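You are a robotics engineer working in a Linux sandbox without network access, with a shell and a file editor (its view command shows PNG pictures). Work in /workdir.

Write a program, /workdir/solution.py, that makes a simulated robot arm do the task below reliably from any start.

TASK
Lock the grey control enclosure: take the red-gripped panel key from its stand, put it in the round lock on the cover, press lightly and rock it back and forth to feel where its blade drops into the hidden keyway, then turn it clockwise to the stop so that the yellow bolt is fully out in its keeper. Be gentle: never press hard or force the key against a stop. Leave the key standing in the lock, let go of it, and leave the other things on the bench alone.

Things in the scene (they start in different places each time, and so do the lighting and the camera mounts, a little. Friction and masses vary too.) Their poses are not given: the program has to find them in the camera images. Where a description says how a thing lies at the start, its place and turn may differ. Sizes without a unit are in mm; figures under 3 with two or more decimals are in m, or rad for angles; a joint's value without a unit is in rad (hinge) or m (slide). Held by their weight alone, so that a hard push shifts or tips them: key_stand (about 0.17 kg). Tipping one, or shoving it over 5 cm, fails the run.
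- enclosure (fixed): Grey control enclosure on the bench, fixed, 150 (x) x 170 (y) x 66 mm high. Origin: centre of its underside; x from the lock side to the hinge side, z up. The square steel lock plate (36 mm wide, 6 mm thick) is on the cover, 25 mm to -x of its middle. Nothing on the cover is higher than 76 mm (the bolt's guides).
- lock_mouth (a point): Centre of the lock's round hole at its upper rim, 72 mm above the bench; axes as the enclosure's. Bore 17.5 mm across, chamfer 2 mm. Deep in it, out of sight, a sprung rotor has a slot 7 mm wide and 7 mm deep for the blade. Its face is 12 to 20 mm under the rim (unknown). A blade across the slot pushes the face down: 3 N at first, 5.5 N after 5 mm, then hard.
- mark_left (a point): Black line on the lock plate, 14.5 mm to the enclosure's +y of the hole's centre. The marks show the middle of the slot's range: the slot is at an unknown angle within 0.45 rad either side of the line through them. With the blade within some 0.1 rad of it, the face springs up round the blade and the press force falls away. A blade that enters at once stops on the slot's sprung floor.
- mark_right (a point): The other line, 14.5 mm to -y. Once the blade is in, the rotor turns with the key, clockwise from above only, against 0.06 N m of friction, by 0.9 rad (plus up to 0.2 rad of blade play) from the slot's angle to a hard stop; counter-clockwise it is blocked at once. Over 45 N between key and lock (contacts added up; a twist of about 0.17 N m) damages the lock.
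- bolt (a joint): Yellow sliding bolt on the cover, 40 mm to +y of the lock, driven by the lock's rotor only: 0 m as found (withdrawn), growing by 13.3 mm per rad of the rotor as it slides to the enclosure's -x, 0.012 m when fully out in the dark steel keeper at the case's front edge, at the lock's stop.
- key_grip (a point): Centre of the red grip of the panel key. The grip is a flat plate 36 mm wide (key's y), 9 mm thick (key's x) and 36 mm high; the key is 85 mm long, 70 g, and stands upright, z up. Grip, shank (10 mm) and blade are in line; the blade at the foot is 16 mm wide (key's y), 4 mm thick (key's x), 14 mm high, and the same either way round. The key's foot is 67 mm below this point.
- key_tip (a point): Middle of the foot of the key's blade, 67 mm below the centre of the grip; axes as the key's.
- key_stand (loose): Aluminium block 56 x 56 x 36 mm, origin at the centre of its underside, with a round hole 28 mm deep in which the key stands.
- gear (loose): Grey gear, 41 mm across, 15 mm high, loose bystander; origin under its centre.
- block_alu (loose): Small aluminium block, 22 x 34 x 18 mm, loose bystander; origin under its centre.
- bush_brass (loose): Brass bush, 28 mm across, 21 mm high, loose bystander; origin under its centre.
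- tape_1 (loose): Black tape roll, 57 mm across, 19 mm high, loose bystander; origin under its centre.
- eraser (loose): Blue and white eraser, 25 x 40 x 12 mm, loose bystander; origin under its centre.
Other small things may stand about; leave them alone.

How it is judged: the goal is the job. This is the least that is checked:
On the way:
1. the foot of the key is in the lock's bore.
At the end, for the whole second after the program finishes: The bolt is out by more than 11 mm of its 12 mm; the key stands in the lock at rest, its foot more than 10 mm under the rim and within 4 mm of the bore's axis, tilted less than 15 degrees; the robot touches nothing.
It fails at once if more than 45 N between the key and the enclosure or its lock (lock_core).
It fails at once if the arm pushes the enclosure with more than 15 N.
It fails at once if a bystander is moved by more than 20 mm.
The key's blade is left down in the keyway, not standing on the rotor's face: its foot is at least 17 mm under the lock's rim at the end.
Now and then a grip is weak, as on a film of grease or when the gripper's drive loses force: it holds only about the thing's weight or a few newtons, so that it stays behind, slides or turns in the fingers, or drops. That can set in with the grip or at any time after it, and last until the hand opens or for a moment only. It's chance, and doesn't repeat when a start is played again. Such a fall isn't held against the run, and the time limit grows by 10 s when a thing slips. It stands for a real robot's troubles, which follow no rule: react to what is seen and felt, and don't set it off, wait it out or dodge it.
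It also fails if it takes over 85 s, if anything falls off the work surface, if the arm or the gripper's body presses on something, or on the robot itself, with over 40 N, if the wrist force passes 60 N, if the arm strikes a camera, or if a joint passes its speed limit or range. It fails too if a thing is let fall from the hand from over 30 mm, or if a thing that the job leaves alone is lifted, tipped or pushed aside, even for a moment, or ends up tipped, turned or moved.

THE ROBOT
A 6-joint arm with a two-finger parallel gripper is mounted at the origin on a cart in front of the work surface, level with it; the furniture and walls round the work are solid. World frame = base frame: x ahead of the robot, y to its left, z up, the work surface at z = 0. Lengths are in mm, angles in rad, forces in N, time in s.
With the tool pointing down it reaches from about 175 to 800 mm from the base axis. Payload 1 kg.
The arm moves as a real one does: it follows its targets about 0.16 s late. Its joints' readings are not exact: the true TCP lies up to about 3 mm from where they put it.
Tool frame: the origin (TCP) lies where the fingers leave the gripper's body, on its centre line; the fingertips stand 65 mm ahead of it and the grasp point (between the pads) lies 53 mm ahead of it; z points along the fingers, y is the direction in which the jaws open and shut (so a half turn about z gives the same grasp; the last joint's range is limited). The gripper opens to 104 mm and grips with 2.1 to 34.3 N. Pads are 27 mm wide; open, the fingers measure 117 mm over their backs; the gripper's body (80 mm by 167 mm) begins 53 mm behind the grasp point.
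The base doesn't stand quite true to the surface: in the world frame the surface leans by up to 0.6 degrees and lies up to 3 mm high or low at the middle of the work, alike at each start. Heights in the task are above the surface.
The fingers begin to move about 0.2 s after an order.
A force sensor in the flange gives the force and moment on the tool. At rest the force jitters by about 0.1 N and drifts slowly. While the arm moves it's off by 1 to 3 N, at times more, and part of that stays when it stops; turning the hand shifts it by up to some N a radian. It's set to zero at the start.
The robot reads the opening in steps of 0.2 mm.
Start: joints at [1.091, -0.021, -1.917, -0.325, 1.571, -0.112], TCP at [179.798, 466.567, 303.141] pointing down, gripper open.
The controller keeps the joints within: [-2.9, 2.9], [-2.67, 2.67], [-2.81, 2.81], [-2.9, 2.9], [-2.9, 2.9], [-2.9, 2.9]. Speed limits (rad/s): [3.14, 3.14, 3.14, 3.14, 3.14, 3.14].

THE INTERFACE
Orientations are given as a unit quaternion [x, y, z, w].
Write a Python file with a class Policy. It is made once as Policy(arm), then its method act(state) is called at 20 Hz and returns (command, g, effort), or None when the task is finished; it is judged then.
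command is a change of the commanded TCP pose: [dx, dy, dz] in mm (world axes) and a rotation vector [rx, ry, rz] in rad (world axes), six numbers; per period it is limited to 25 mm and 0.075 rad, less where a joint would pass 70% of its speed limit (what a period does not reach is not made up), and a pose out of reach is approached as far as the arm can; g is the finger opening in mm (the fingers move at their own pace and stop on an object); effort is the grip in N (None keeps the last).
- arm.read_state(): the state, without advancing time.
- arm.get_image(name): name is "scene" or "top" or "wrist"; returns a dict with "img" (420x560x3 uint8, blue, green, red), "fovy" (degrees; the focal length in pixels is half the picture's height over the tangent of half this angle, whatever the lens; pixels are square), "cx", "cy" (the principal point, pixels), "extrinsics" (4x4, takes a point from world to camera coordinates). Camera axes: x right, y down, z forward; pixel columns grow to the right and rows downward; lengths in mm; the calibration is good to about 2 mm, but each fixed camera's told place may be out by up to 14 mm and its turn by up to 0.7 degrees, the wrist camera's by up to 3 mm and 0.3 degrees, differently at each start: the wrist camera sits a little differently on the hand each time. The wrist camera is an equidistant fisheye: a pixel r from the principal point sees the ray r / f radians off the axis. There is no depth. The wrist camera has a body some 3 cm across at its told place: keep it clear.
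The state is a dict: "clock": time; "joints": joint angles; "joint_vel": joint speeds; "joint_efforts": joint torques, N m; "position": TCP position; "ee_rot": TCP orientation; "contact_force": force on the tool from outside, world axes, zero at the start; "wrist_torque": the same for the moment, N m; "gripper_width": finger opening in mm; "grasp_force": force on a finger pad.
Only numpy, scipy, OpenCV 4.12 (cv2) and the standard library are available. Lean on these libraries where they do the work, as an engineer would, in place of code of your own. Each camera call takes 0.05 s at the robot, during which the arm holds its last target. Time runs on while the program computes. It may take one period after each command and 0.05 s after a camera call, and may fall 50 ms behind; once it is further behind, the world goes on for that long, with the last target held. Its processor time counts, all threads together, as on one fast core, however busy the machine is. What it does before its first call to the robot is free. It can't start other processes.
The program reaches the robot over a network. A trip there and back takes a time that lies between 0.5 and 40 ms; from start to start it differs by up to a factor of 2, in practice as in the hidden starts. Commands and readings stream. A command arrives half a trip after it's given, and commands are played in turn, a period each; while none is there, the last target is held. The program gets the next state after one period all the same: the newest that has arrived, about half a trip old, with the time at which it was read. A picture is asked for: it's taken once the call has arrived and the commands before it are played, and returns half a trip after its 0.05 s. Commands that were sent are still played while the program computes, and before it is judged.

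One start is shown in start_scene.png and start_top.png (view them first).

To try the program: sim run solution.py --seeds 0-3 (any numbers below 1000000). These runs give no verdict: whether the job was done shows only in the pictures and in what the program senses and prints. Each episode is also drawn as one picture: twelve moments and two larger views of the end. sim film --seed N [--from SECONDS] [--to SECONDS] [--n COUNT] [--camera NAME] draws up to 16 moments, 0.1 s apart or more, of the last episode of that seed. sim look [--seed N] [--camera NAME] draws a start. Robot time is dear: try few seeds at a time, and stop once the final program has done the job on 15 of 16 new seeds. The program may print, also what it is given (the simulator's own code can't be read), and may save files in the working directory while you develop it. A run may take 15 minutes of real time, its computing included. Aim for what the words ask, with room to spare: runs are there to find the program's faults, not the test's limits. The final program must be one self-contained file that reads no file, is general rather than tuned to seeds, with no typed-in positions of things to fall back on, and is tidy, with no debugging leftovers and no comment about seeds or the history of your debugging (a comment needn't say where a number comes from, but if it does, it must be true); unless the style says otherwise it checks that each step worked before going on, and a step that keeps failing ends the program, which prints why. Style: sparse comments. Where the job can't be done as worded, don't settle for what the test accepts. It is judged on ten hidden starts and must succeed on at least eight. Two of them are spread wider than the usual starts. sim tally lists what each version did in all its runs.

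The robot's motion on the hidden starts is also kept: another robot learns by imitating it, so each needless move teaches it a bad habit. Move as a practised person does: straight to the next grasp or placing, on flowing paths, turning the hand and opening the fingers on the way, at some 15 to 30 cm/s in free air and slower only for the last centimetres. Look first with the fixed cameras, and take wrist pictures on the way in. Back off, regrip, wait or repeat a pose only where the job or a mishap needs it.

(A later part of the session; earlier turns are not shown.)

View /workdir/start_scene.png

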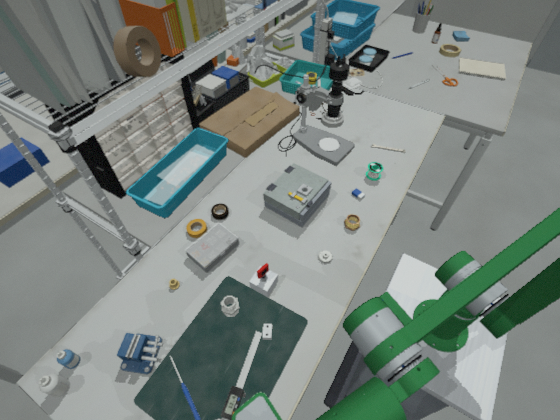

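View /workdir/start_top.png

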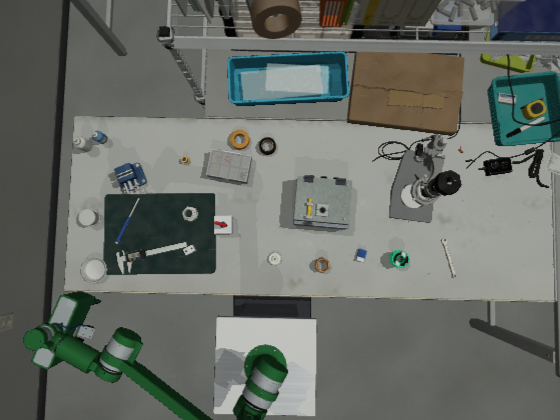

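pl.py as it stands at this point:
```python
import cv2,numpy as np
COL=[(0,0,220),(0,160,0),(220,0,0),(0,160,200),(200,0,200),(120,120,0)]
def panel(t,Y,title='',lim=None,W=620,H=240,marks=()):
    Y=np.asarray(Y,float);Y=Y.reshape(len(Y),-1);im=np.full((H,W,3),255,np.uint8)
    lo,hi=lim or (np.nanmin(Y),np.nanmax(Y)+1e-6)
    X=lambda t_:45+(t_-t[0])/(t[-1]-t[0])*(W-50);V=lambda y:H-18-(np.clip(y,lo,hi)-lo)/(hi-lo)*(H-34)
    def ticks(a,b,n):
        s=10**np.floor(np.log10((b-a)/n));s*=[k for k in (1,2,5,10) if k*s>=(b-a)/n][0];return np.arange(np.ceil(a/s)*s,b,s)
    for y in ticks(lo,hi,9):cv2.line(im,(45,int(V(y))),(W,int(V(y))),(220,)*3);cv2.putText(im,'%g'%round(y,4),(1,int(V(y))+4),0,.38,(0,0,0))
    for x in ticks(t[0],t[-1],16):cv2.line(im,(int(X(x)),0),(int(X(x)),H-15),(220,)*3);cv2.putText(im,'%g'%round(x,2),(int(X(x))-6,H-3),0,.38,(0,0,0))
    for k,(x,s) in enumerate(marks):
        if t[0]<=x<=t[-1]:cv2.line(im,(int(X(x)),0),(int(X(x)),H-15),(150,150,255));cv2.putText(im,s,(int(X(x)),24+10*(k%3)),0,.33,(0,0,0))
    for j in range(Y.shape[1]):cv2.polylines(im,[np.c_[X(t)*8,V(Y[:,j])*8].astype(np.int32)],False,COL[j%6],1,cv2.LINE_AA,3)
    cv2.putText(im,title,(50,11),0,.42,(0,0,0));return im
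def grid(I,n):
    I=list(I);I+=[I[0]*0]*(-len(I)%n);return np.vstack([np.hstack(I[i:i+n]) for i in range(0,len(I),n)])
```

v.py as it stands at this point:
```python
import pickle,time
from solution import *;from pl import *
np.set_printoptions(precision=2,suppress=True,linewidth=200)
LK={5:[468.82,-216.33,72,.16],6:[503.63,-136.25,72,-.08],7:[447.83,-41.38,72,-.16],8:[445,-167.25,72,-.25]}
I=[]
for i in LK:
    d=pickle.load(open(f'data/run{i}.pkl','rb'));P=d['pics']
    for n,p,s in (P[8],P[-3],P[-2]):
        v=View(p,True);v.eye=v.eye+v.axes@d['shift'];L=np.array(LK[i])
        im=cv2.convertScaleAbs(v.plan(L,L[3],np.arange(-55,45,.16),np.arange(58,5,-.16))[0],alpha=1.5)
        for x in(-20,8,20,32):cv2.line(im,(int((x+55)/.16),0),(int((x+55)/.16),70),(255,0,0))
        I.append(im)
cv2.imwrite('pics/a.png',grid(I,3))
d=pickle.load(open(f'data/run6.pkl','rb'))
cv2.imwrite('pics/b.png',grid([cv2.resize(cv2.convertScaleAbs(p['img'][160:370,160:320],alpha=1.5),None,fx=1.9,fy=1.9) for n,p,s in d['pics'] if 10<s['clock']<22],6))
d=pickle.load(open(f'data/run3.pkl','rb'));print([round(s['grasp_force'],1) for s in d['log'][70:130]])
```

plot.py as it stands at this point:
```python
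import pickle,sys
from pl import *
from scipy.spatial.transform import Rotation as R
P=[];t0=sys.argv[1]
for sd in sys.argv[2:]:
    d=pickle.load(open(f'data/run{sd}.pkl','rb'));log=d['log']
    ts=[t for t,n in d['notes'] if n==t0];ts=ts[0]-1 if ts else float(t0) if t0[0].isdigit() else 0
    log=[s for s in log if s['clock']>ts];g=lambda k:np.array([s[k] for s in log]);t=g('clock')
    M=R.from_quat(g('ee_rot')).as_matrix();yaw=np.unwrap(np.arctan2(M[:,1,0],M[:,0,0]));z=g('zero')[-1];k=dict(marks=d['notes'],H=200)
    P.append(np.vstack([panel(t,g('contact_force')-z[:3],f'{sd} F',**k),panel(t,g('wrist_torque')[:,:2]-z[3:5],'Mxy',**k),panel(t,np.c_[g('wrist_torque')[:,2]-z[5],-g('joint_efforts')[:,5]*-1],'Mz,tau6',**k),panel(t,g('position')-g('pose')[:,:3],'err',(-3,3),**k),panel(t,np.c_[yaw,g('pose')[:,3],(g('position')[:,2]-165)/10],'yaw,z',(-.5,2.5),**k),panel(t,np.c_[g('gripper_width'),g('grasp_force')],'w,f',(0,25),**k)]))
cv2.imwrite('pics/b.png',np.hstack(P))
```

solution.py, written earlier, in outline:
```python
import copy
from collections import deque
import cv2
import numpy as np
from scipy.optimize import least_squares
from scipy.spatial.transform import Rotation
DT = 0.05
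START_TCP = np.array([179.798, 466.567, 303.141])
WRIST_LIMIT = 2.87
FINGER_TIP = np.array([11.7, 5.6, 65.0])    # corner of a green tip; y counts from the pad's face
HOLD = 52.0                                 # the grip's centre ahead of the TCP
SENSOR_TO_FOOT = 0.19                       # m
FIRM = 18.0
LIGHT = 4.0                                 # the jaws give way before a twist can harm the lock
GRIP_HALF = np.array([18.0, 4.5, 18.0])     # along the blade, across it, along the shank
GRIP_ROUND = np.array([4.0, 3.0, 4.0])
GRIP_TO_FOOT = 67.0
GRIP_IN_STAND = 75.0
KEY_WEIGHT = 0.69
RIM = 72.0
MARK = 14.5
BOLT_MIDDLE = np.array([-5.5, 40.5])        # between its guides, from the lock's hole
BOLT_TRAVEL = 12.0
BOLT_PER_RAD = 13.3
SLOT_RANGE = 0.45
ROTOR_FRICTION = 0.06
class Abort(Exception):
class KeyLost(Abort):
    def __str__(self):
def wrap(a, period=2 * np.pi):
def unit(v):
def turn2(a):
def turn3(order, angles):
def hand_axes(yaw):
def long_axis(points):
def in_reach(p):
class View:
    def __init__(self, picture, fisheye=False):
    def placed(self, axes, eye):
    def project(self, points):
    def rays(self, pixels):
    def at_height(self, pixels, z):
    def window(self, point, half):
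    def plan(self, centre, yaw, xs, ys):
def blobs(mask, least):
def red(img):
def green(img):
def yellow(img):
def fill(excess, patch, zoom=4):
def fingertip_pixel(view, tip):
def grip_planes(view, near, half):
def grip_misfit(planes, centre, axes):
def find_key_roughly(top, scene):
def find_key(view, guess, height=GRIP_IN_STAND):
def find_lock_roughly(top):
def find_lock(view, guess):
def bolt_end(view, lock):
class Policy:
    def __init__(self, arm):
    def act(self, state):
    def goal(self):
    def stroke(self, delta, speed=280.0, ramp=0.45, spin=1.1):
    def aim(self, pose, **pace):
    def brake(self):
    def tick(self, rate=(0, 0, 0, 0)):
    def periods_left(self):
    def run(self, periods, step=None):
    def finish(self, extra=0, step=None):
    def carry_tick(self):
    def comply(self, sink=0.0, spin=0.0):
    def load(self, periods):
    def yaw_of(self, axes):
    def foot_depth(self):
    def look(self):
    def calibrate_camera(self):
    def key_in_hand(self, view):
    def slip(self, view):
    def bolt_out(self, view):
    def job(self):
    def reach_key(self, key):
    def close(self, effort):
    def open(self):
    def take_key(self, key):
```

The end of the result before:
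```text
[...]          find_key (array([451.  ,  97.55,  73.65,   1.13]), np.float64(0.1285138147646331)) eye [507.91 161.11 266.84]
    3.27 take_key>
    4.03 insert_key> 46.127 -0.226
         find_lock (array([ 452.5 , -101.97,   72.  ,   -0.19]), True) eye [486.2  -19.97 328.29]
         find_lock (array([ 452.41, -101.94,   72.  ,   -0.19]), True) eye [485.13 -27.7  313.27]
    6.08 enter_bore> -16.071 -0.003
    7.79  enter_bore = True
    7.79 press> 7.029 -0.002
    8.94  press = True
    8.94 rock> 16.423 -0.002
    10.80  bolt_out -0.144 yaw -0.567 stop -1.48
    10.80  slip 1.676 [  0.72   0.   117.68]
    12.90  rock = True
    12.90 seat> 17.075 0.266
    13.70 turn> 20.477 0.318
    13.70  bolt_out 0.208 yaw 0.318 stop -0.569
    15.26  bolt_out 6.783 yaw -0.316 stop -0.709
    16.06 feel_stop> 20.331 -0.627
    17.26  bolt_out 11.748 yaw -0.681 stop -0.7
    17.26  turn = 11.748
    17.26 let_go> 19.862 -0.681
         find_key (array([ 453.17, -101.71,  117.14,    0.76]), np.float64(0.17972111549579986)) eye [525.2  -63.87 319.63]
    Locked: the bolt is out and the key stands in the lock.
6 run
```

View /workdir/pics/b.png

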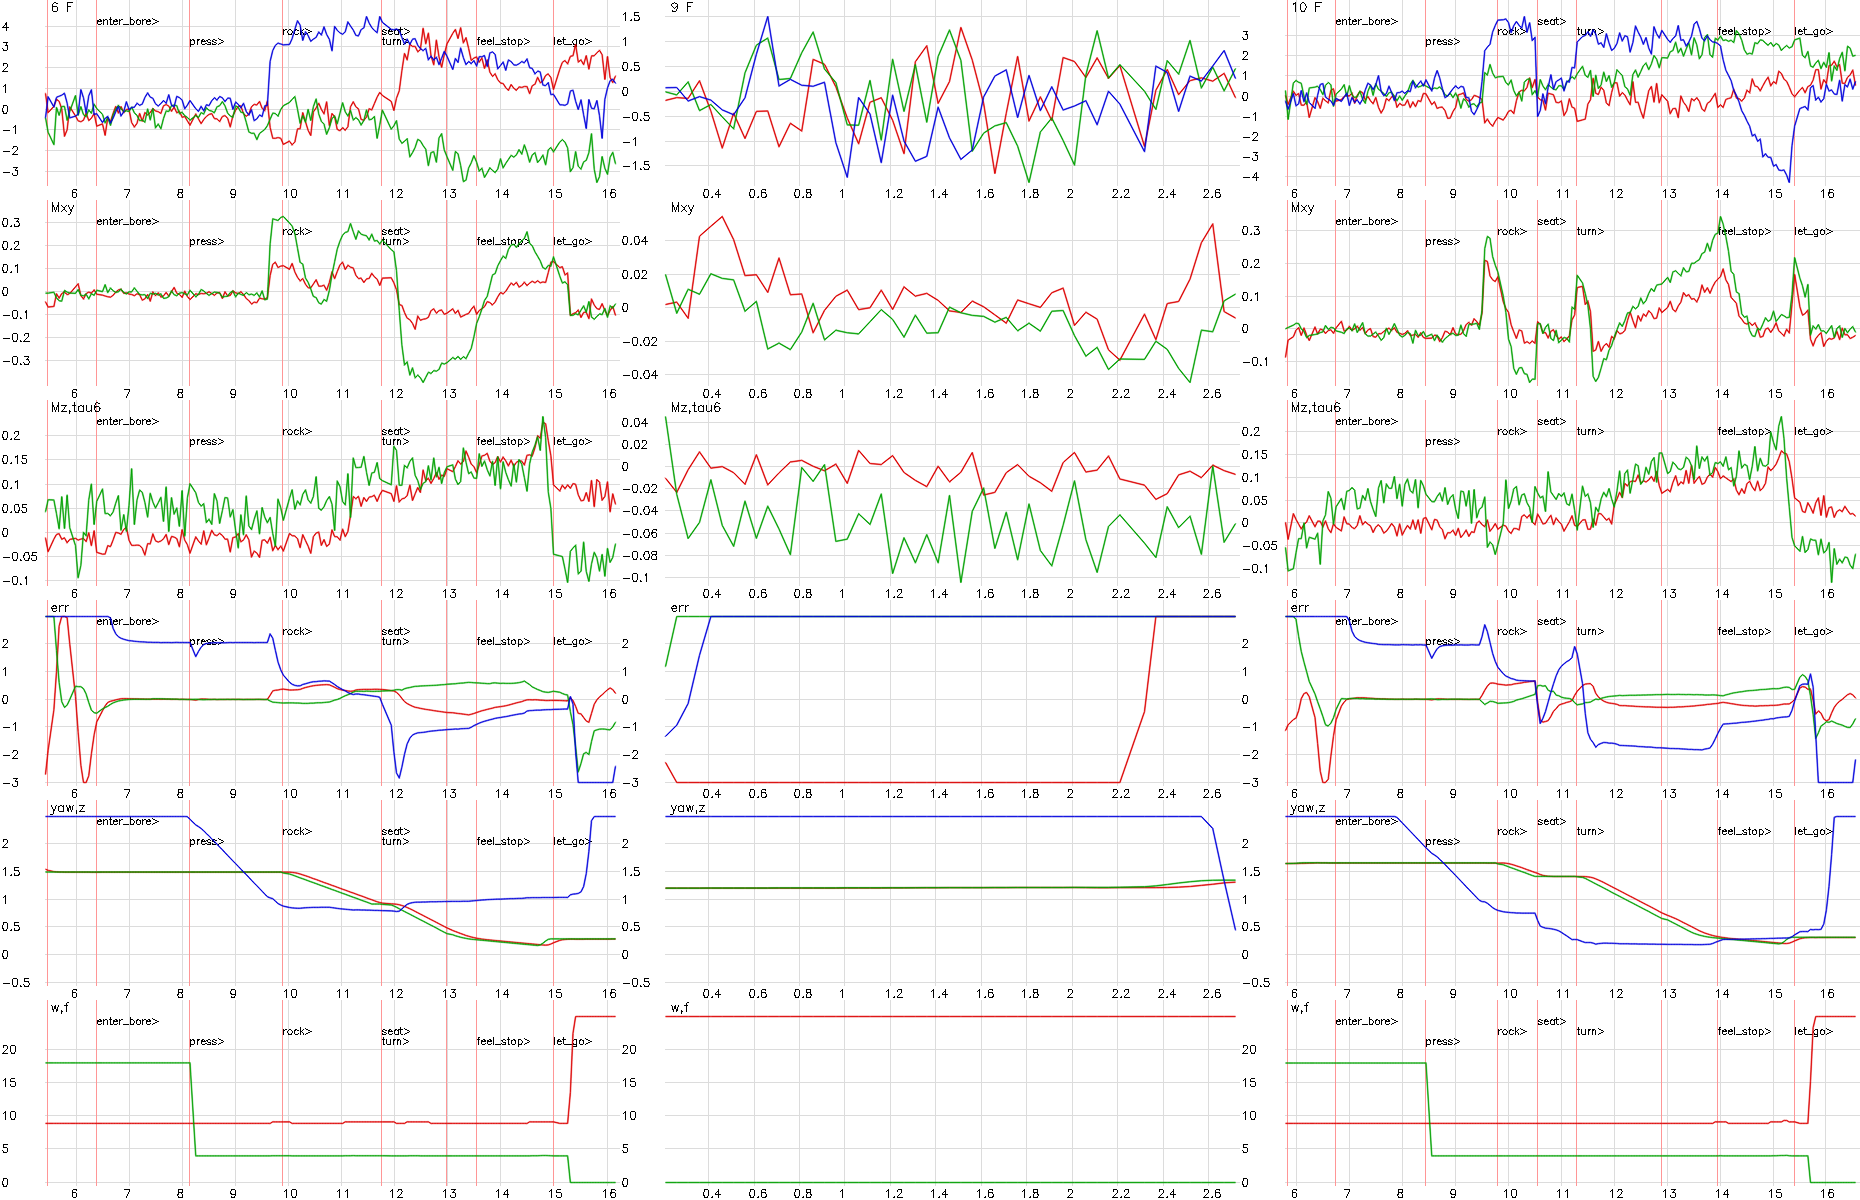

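```bash
cd /workdir; cat > v.py <<'E'
import pickle,time
from solution import *;from pl import *
np.set_printoptions(precision=2,suppress=True,linewidth=200)
LK={6:[503.69,-136.2,72,-.08],10:[484.07,-275.31,72,.09],11:[584.87,-292.18,72,.22],12:[586.12,-205.64,72,.27],13:[452.41,-101.94,72,-.19]}
I=[]
for i in LK:
    d=pickle.load(open(f'data/run{i}.pkl','rb'));P=d['pics']
    for n,p,s in (P[8],P[-3],P[-2]):
        v=View(p,True);v.eye=v.eye+v.axes@d['shift'];L=np.array(LK[i])
        im=cv2.convertScaleAbs(v.plan(L,L[3],np.arange(-55,45,.16),np.arange(54,10,-.16))[0],alpha=1.5)
        for x in(-40,-20,10,20,32):cv2.line(im,(int((x+55)/.16),0),(int((x+55)/.16),50),(255,0,0))
        I.append(im)
d=pickle.load(open(f'data/run9.pkl','rb'));K=[]
for n,p,s in d['pics'][3:]:
    im=p['img'][170:330,170:330];K+=[cv2.resize(im,(625,275*2)),cv2.resize(im*red(im)[1][...,None],(625,550))]
    print(im[::6,::3][red(im)[0][::6,::3]>8][::3].tolist())
cv2.imwrite('pics/a.png',np.vstack([grid(I,3),grid(K[:3],3)]))
E
python3 v.py; python3 plot.py 'seat>' 11 12 13
```

View /workdir/pics/a.png

View /workdir/pics/b.png

```text
[[49, 50, 67], [49, 51, 72], [47, 50, 68], [48, 49, 86], [47, 49, 58], [50, 52, 88], [48, 50, 86], [84, 86, 95], [50, 52, 92], [50, 52, 96], [48, 50, 89], [48, 50, 75], [51, 54, 95]]
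[[42, 44, 61], [46, 48, 69], [43, 44, 65], [44, 46, 69], [46, 47, 102], [44, 46, 89], [43, 45, 96], [51, 53, 128], [41, 43, 95], [50, 52, 127], [41, 43, 96], [48, 50, 125], [40, 41, 75], [42, 44, 93], [39, 40, 74], [43, 45, 81], [45, 46, 56], [42, 44, 81], [40, 41, 55], [41, 43, 80], [38, 39, 55], [42, 44, 80], [50, 53, 64], [43, 45, 81]]
```

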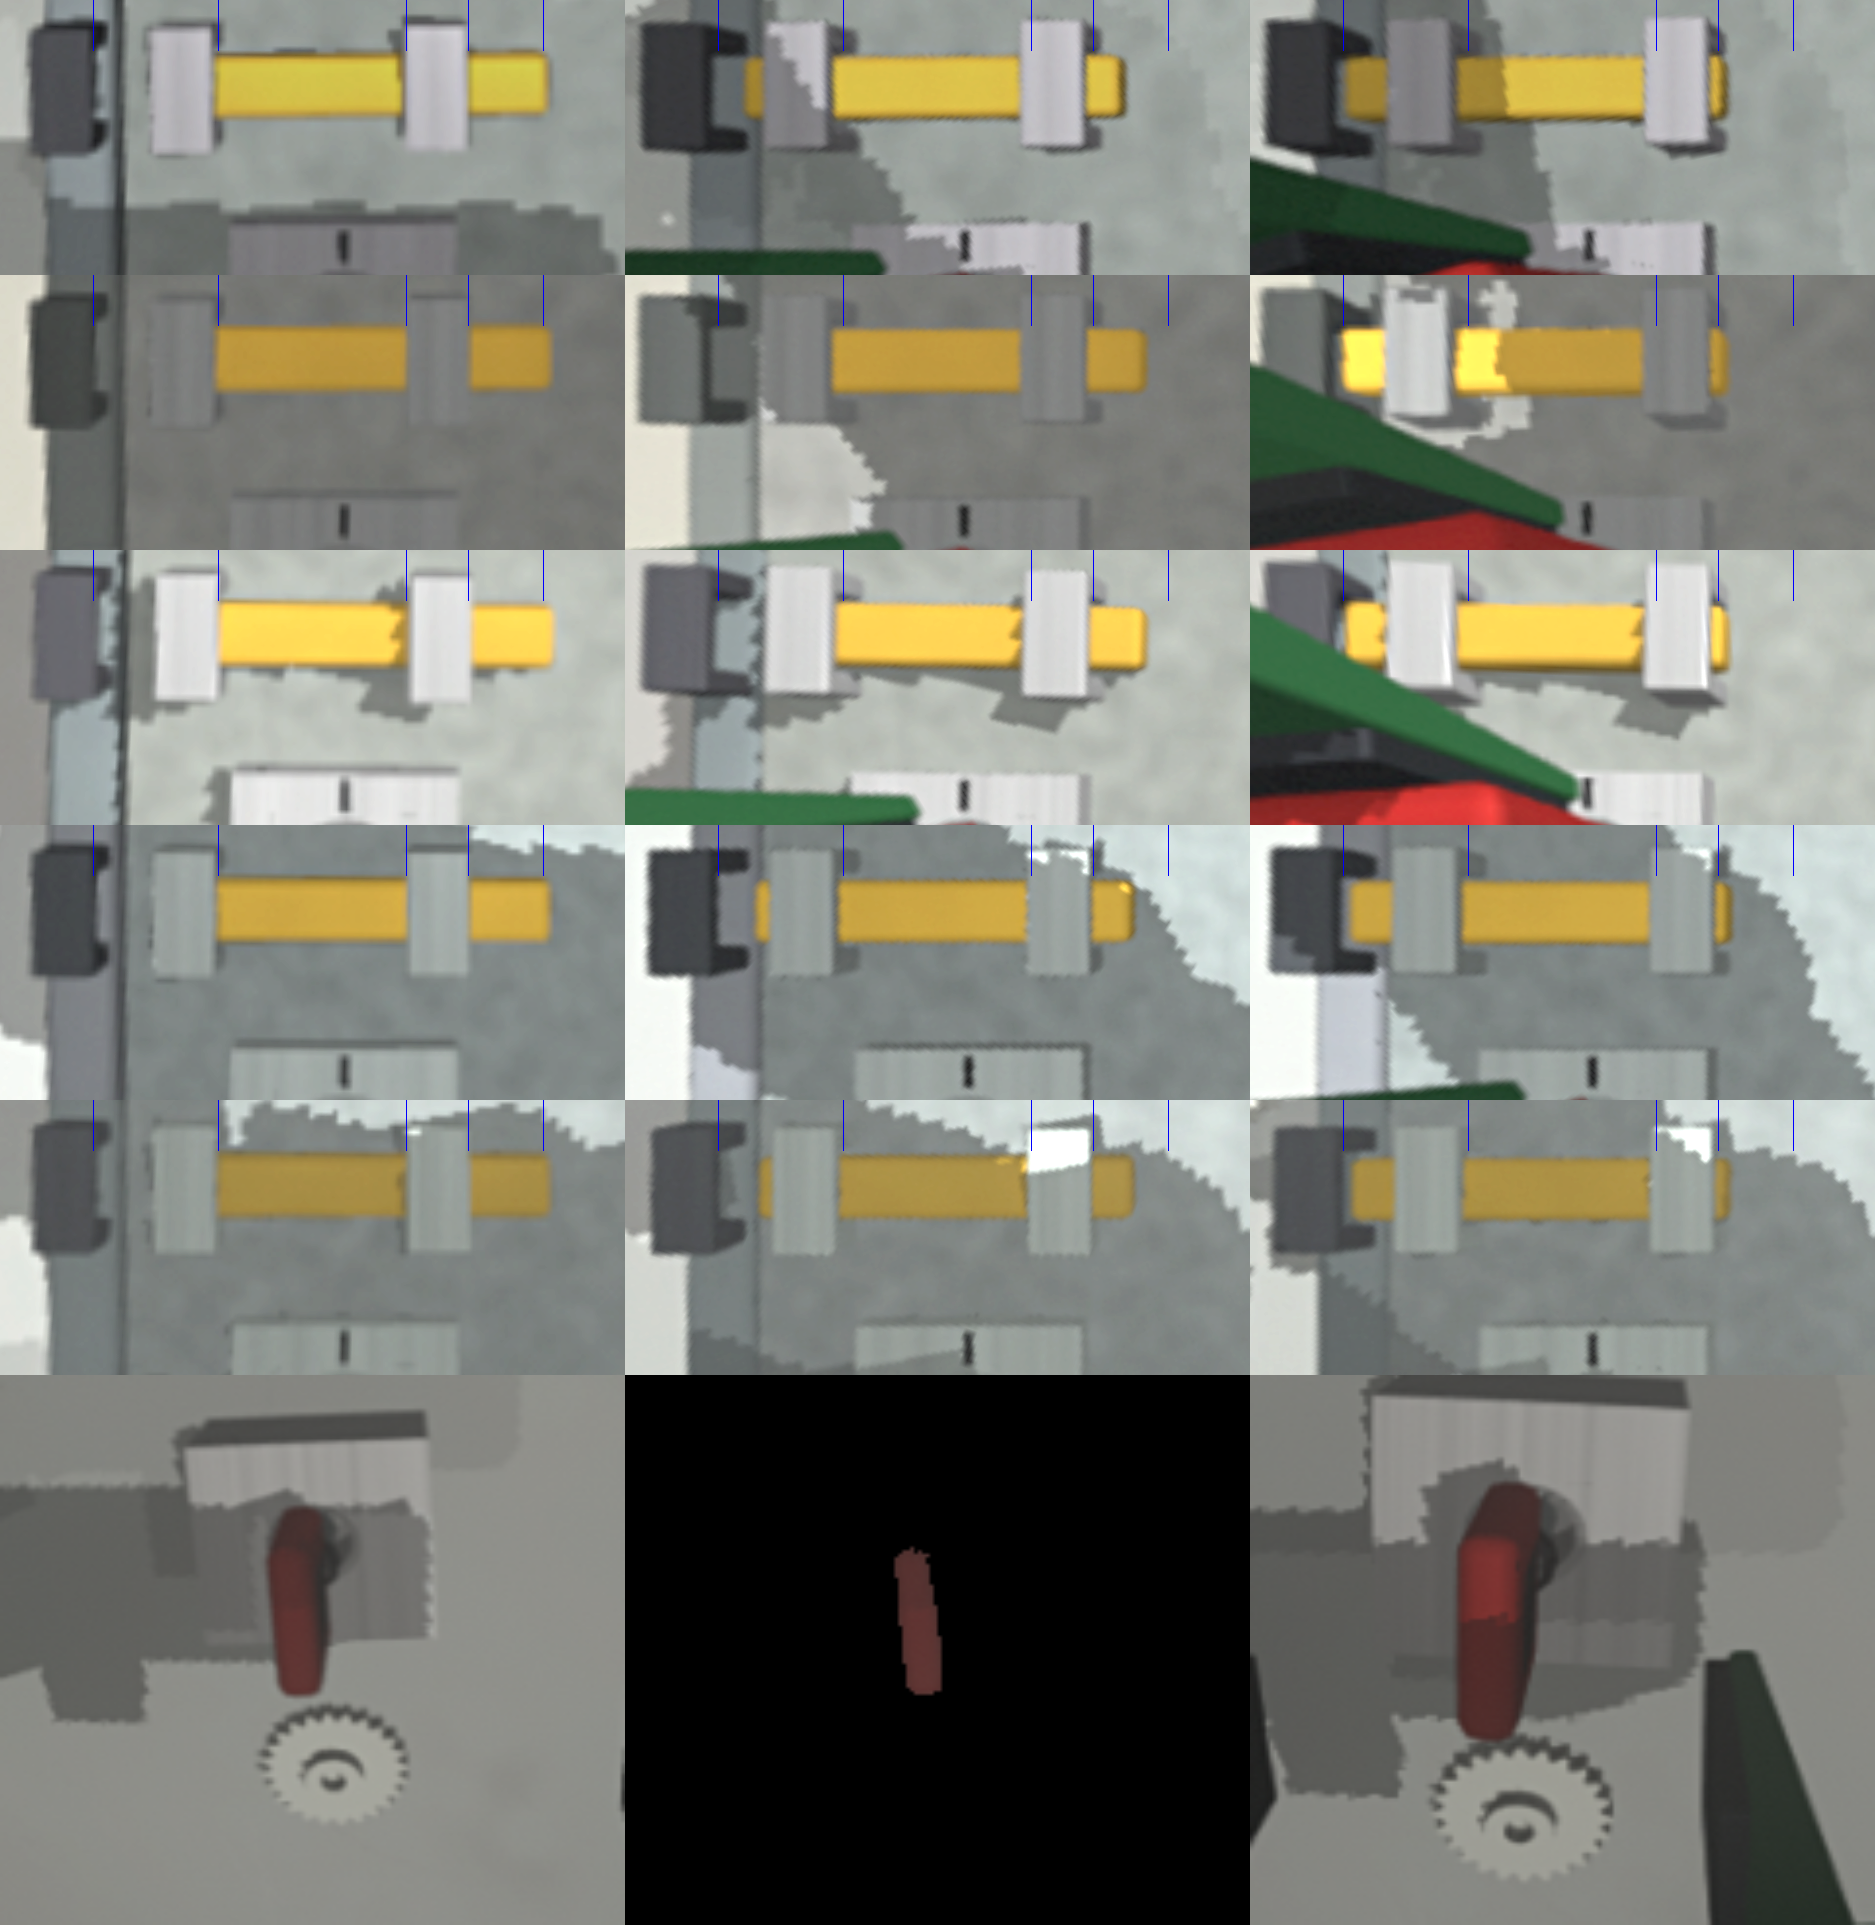

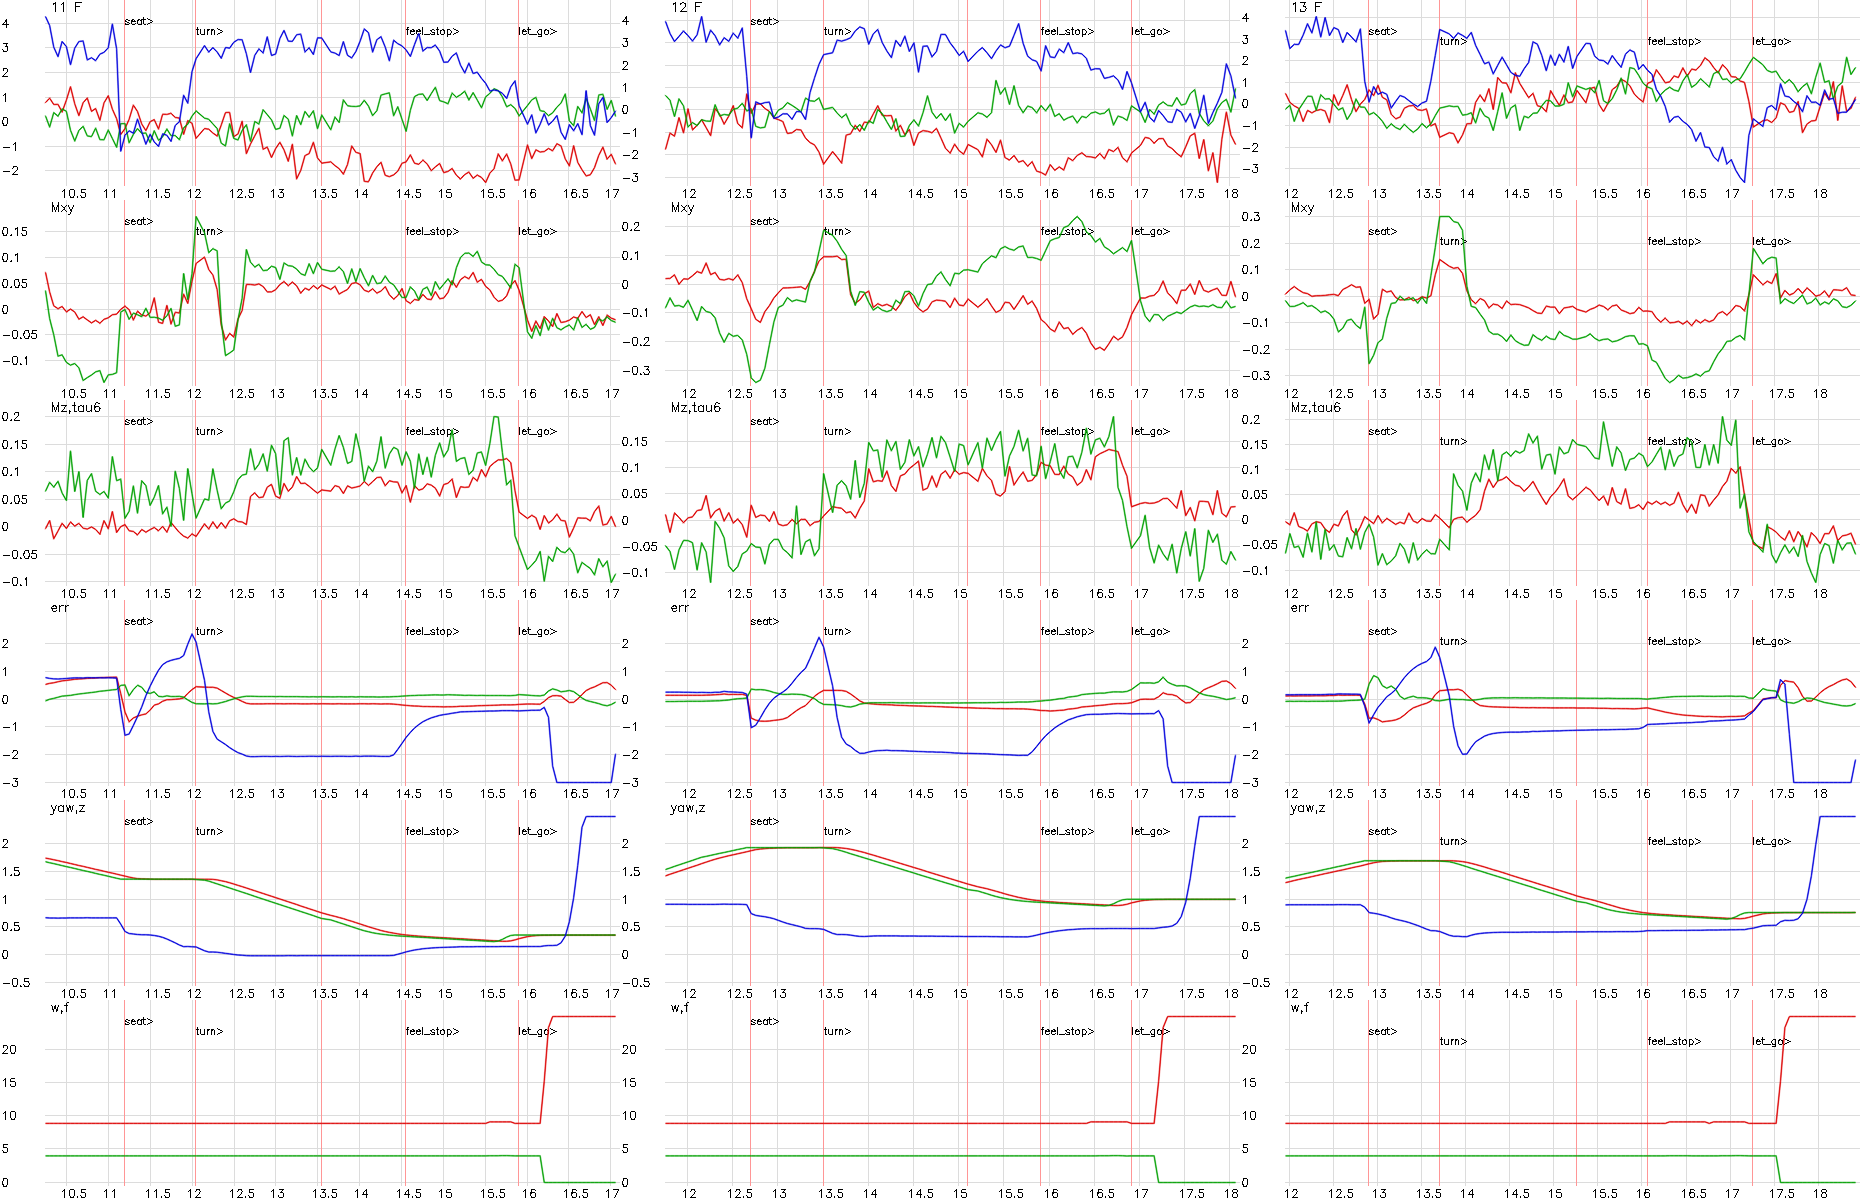

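```bash
cd /workdir; cat > v.py <<'E'
import pickle
from solution import *;from pl import *
I=[]
for i in range(16):
    d=pickle.load(open(f'data/start{i}.pkl','rb'));I.append(cv2.resize(d['wrist']['img'],None,fx=.8,fy=.8))
    print(i,[np.percentile(d[n]['img'].min(2),[.05,1,50]).tolist() for n in('top','scene','wrist')])
d=pickle.load(open(f'data/run9.pkl','rb'))
I+=[cv2.resize(p['img'],None,fx=.8,fy=.8) for n,p,s in d['pics'][1:]]
cv2.imwrite('pics/a.png',grid(I,4))
E
python3 v.py
```

View /workdir/pics/a.png

```text
0 [[7.0, 15.0, 108.0], [25.0, 34.0, 127.0], [21.0, 27.0, 121.0]]
1 [[4.0, 13.0, 102.0], [4.0, 17.0, 125.0], [24.0, 29.0, 131.0]]
2 [[4.0, 11.0, 110.0], [2.0, 16.0, 123.0], [15.0, 23.0, 124.0]]
3 [[6.0, 13.0, 107.0], [2.0, 14.0, 120.0], [23.0, 30.0, 137.0]]
4 [[3.0, 9.0, 107.0], [10.0, 21.0, 122.0], [23.0, 27.0, 130.0]]
5 [[2.0, 8.0, 102.0], [0.0, 10.0, 125.0], [17.0, 24.0, 139.0]]
6 [[5.0, 11.0, 89.0], [3.0, 17.0, 129.0], [15.0, 22.0, 121.0]]
7 [[2.0, 7.0, 94.0], [9.0, 20.0, 129.0], [14.599500000000006, 21.0, 128.0]]
8 [[3.0, 10.0, 108.0], [24.0, 33.0, 128.0], [17.0, 24.0, 138.0]]
9 [[3.0, 11.0, 107.0], [1.0, 14.0, 135.0], [24.0, 26.0, 131.0]]
10 [[7.0, 19.0, 113.0], [20.0, 29.0, 131.0], [21.0, 28.0, 122.0]]
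11 [[4.0, 13.0, 106.0], [2.0, 15.0, 115.0], [19.0, 29.0, 134.0]]
12 [[3.0, 10.0, 110.0], [0.0, 12.0, 117.0], [17.0, 26.0, 146.0]]
13 [[14.0, 21.0, 107.0], [1.0, 14.0, 120.0], [30.0, 33.0, 138.0]]
14 [[6.0, 14.0, 114.0], [11.0, 23.0, 124.0], [24.0, 28.0, 104.0]]
15 [[10.0, 20.0, 106.0], [0.0, 10.0, 121.0], [22.0, 25.0, 127.0]]
```

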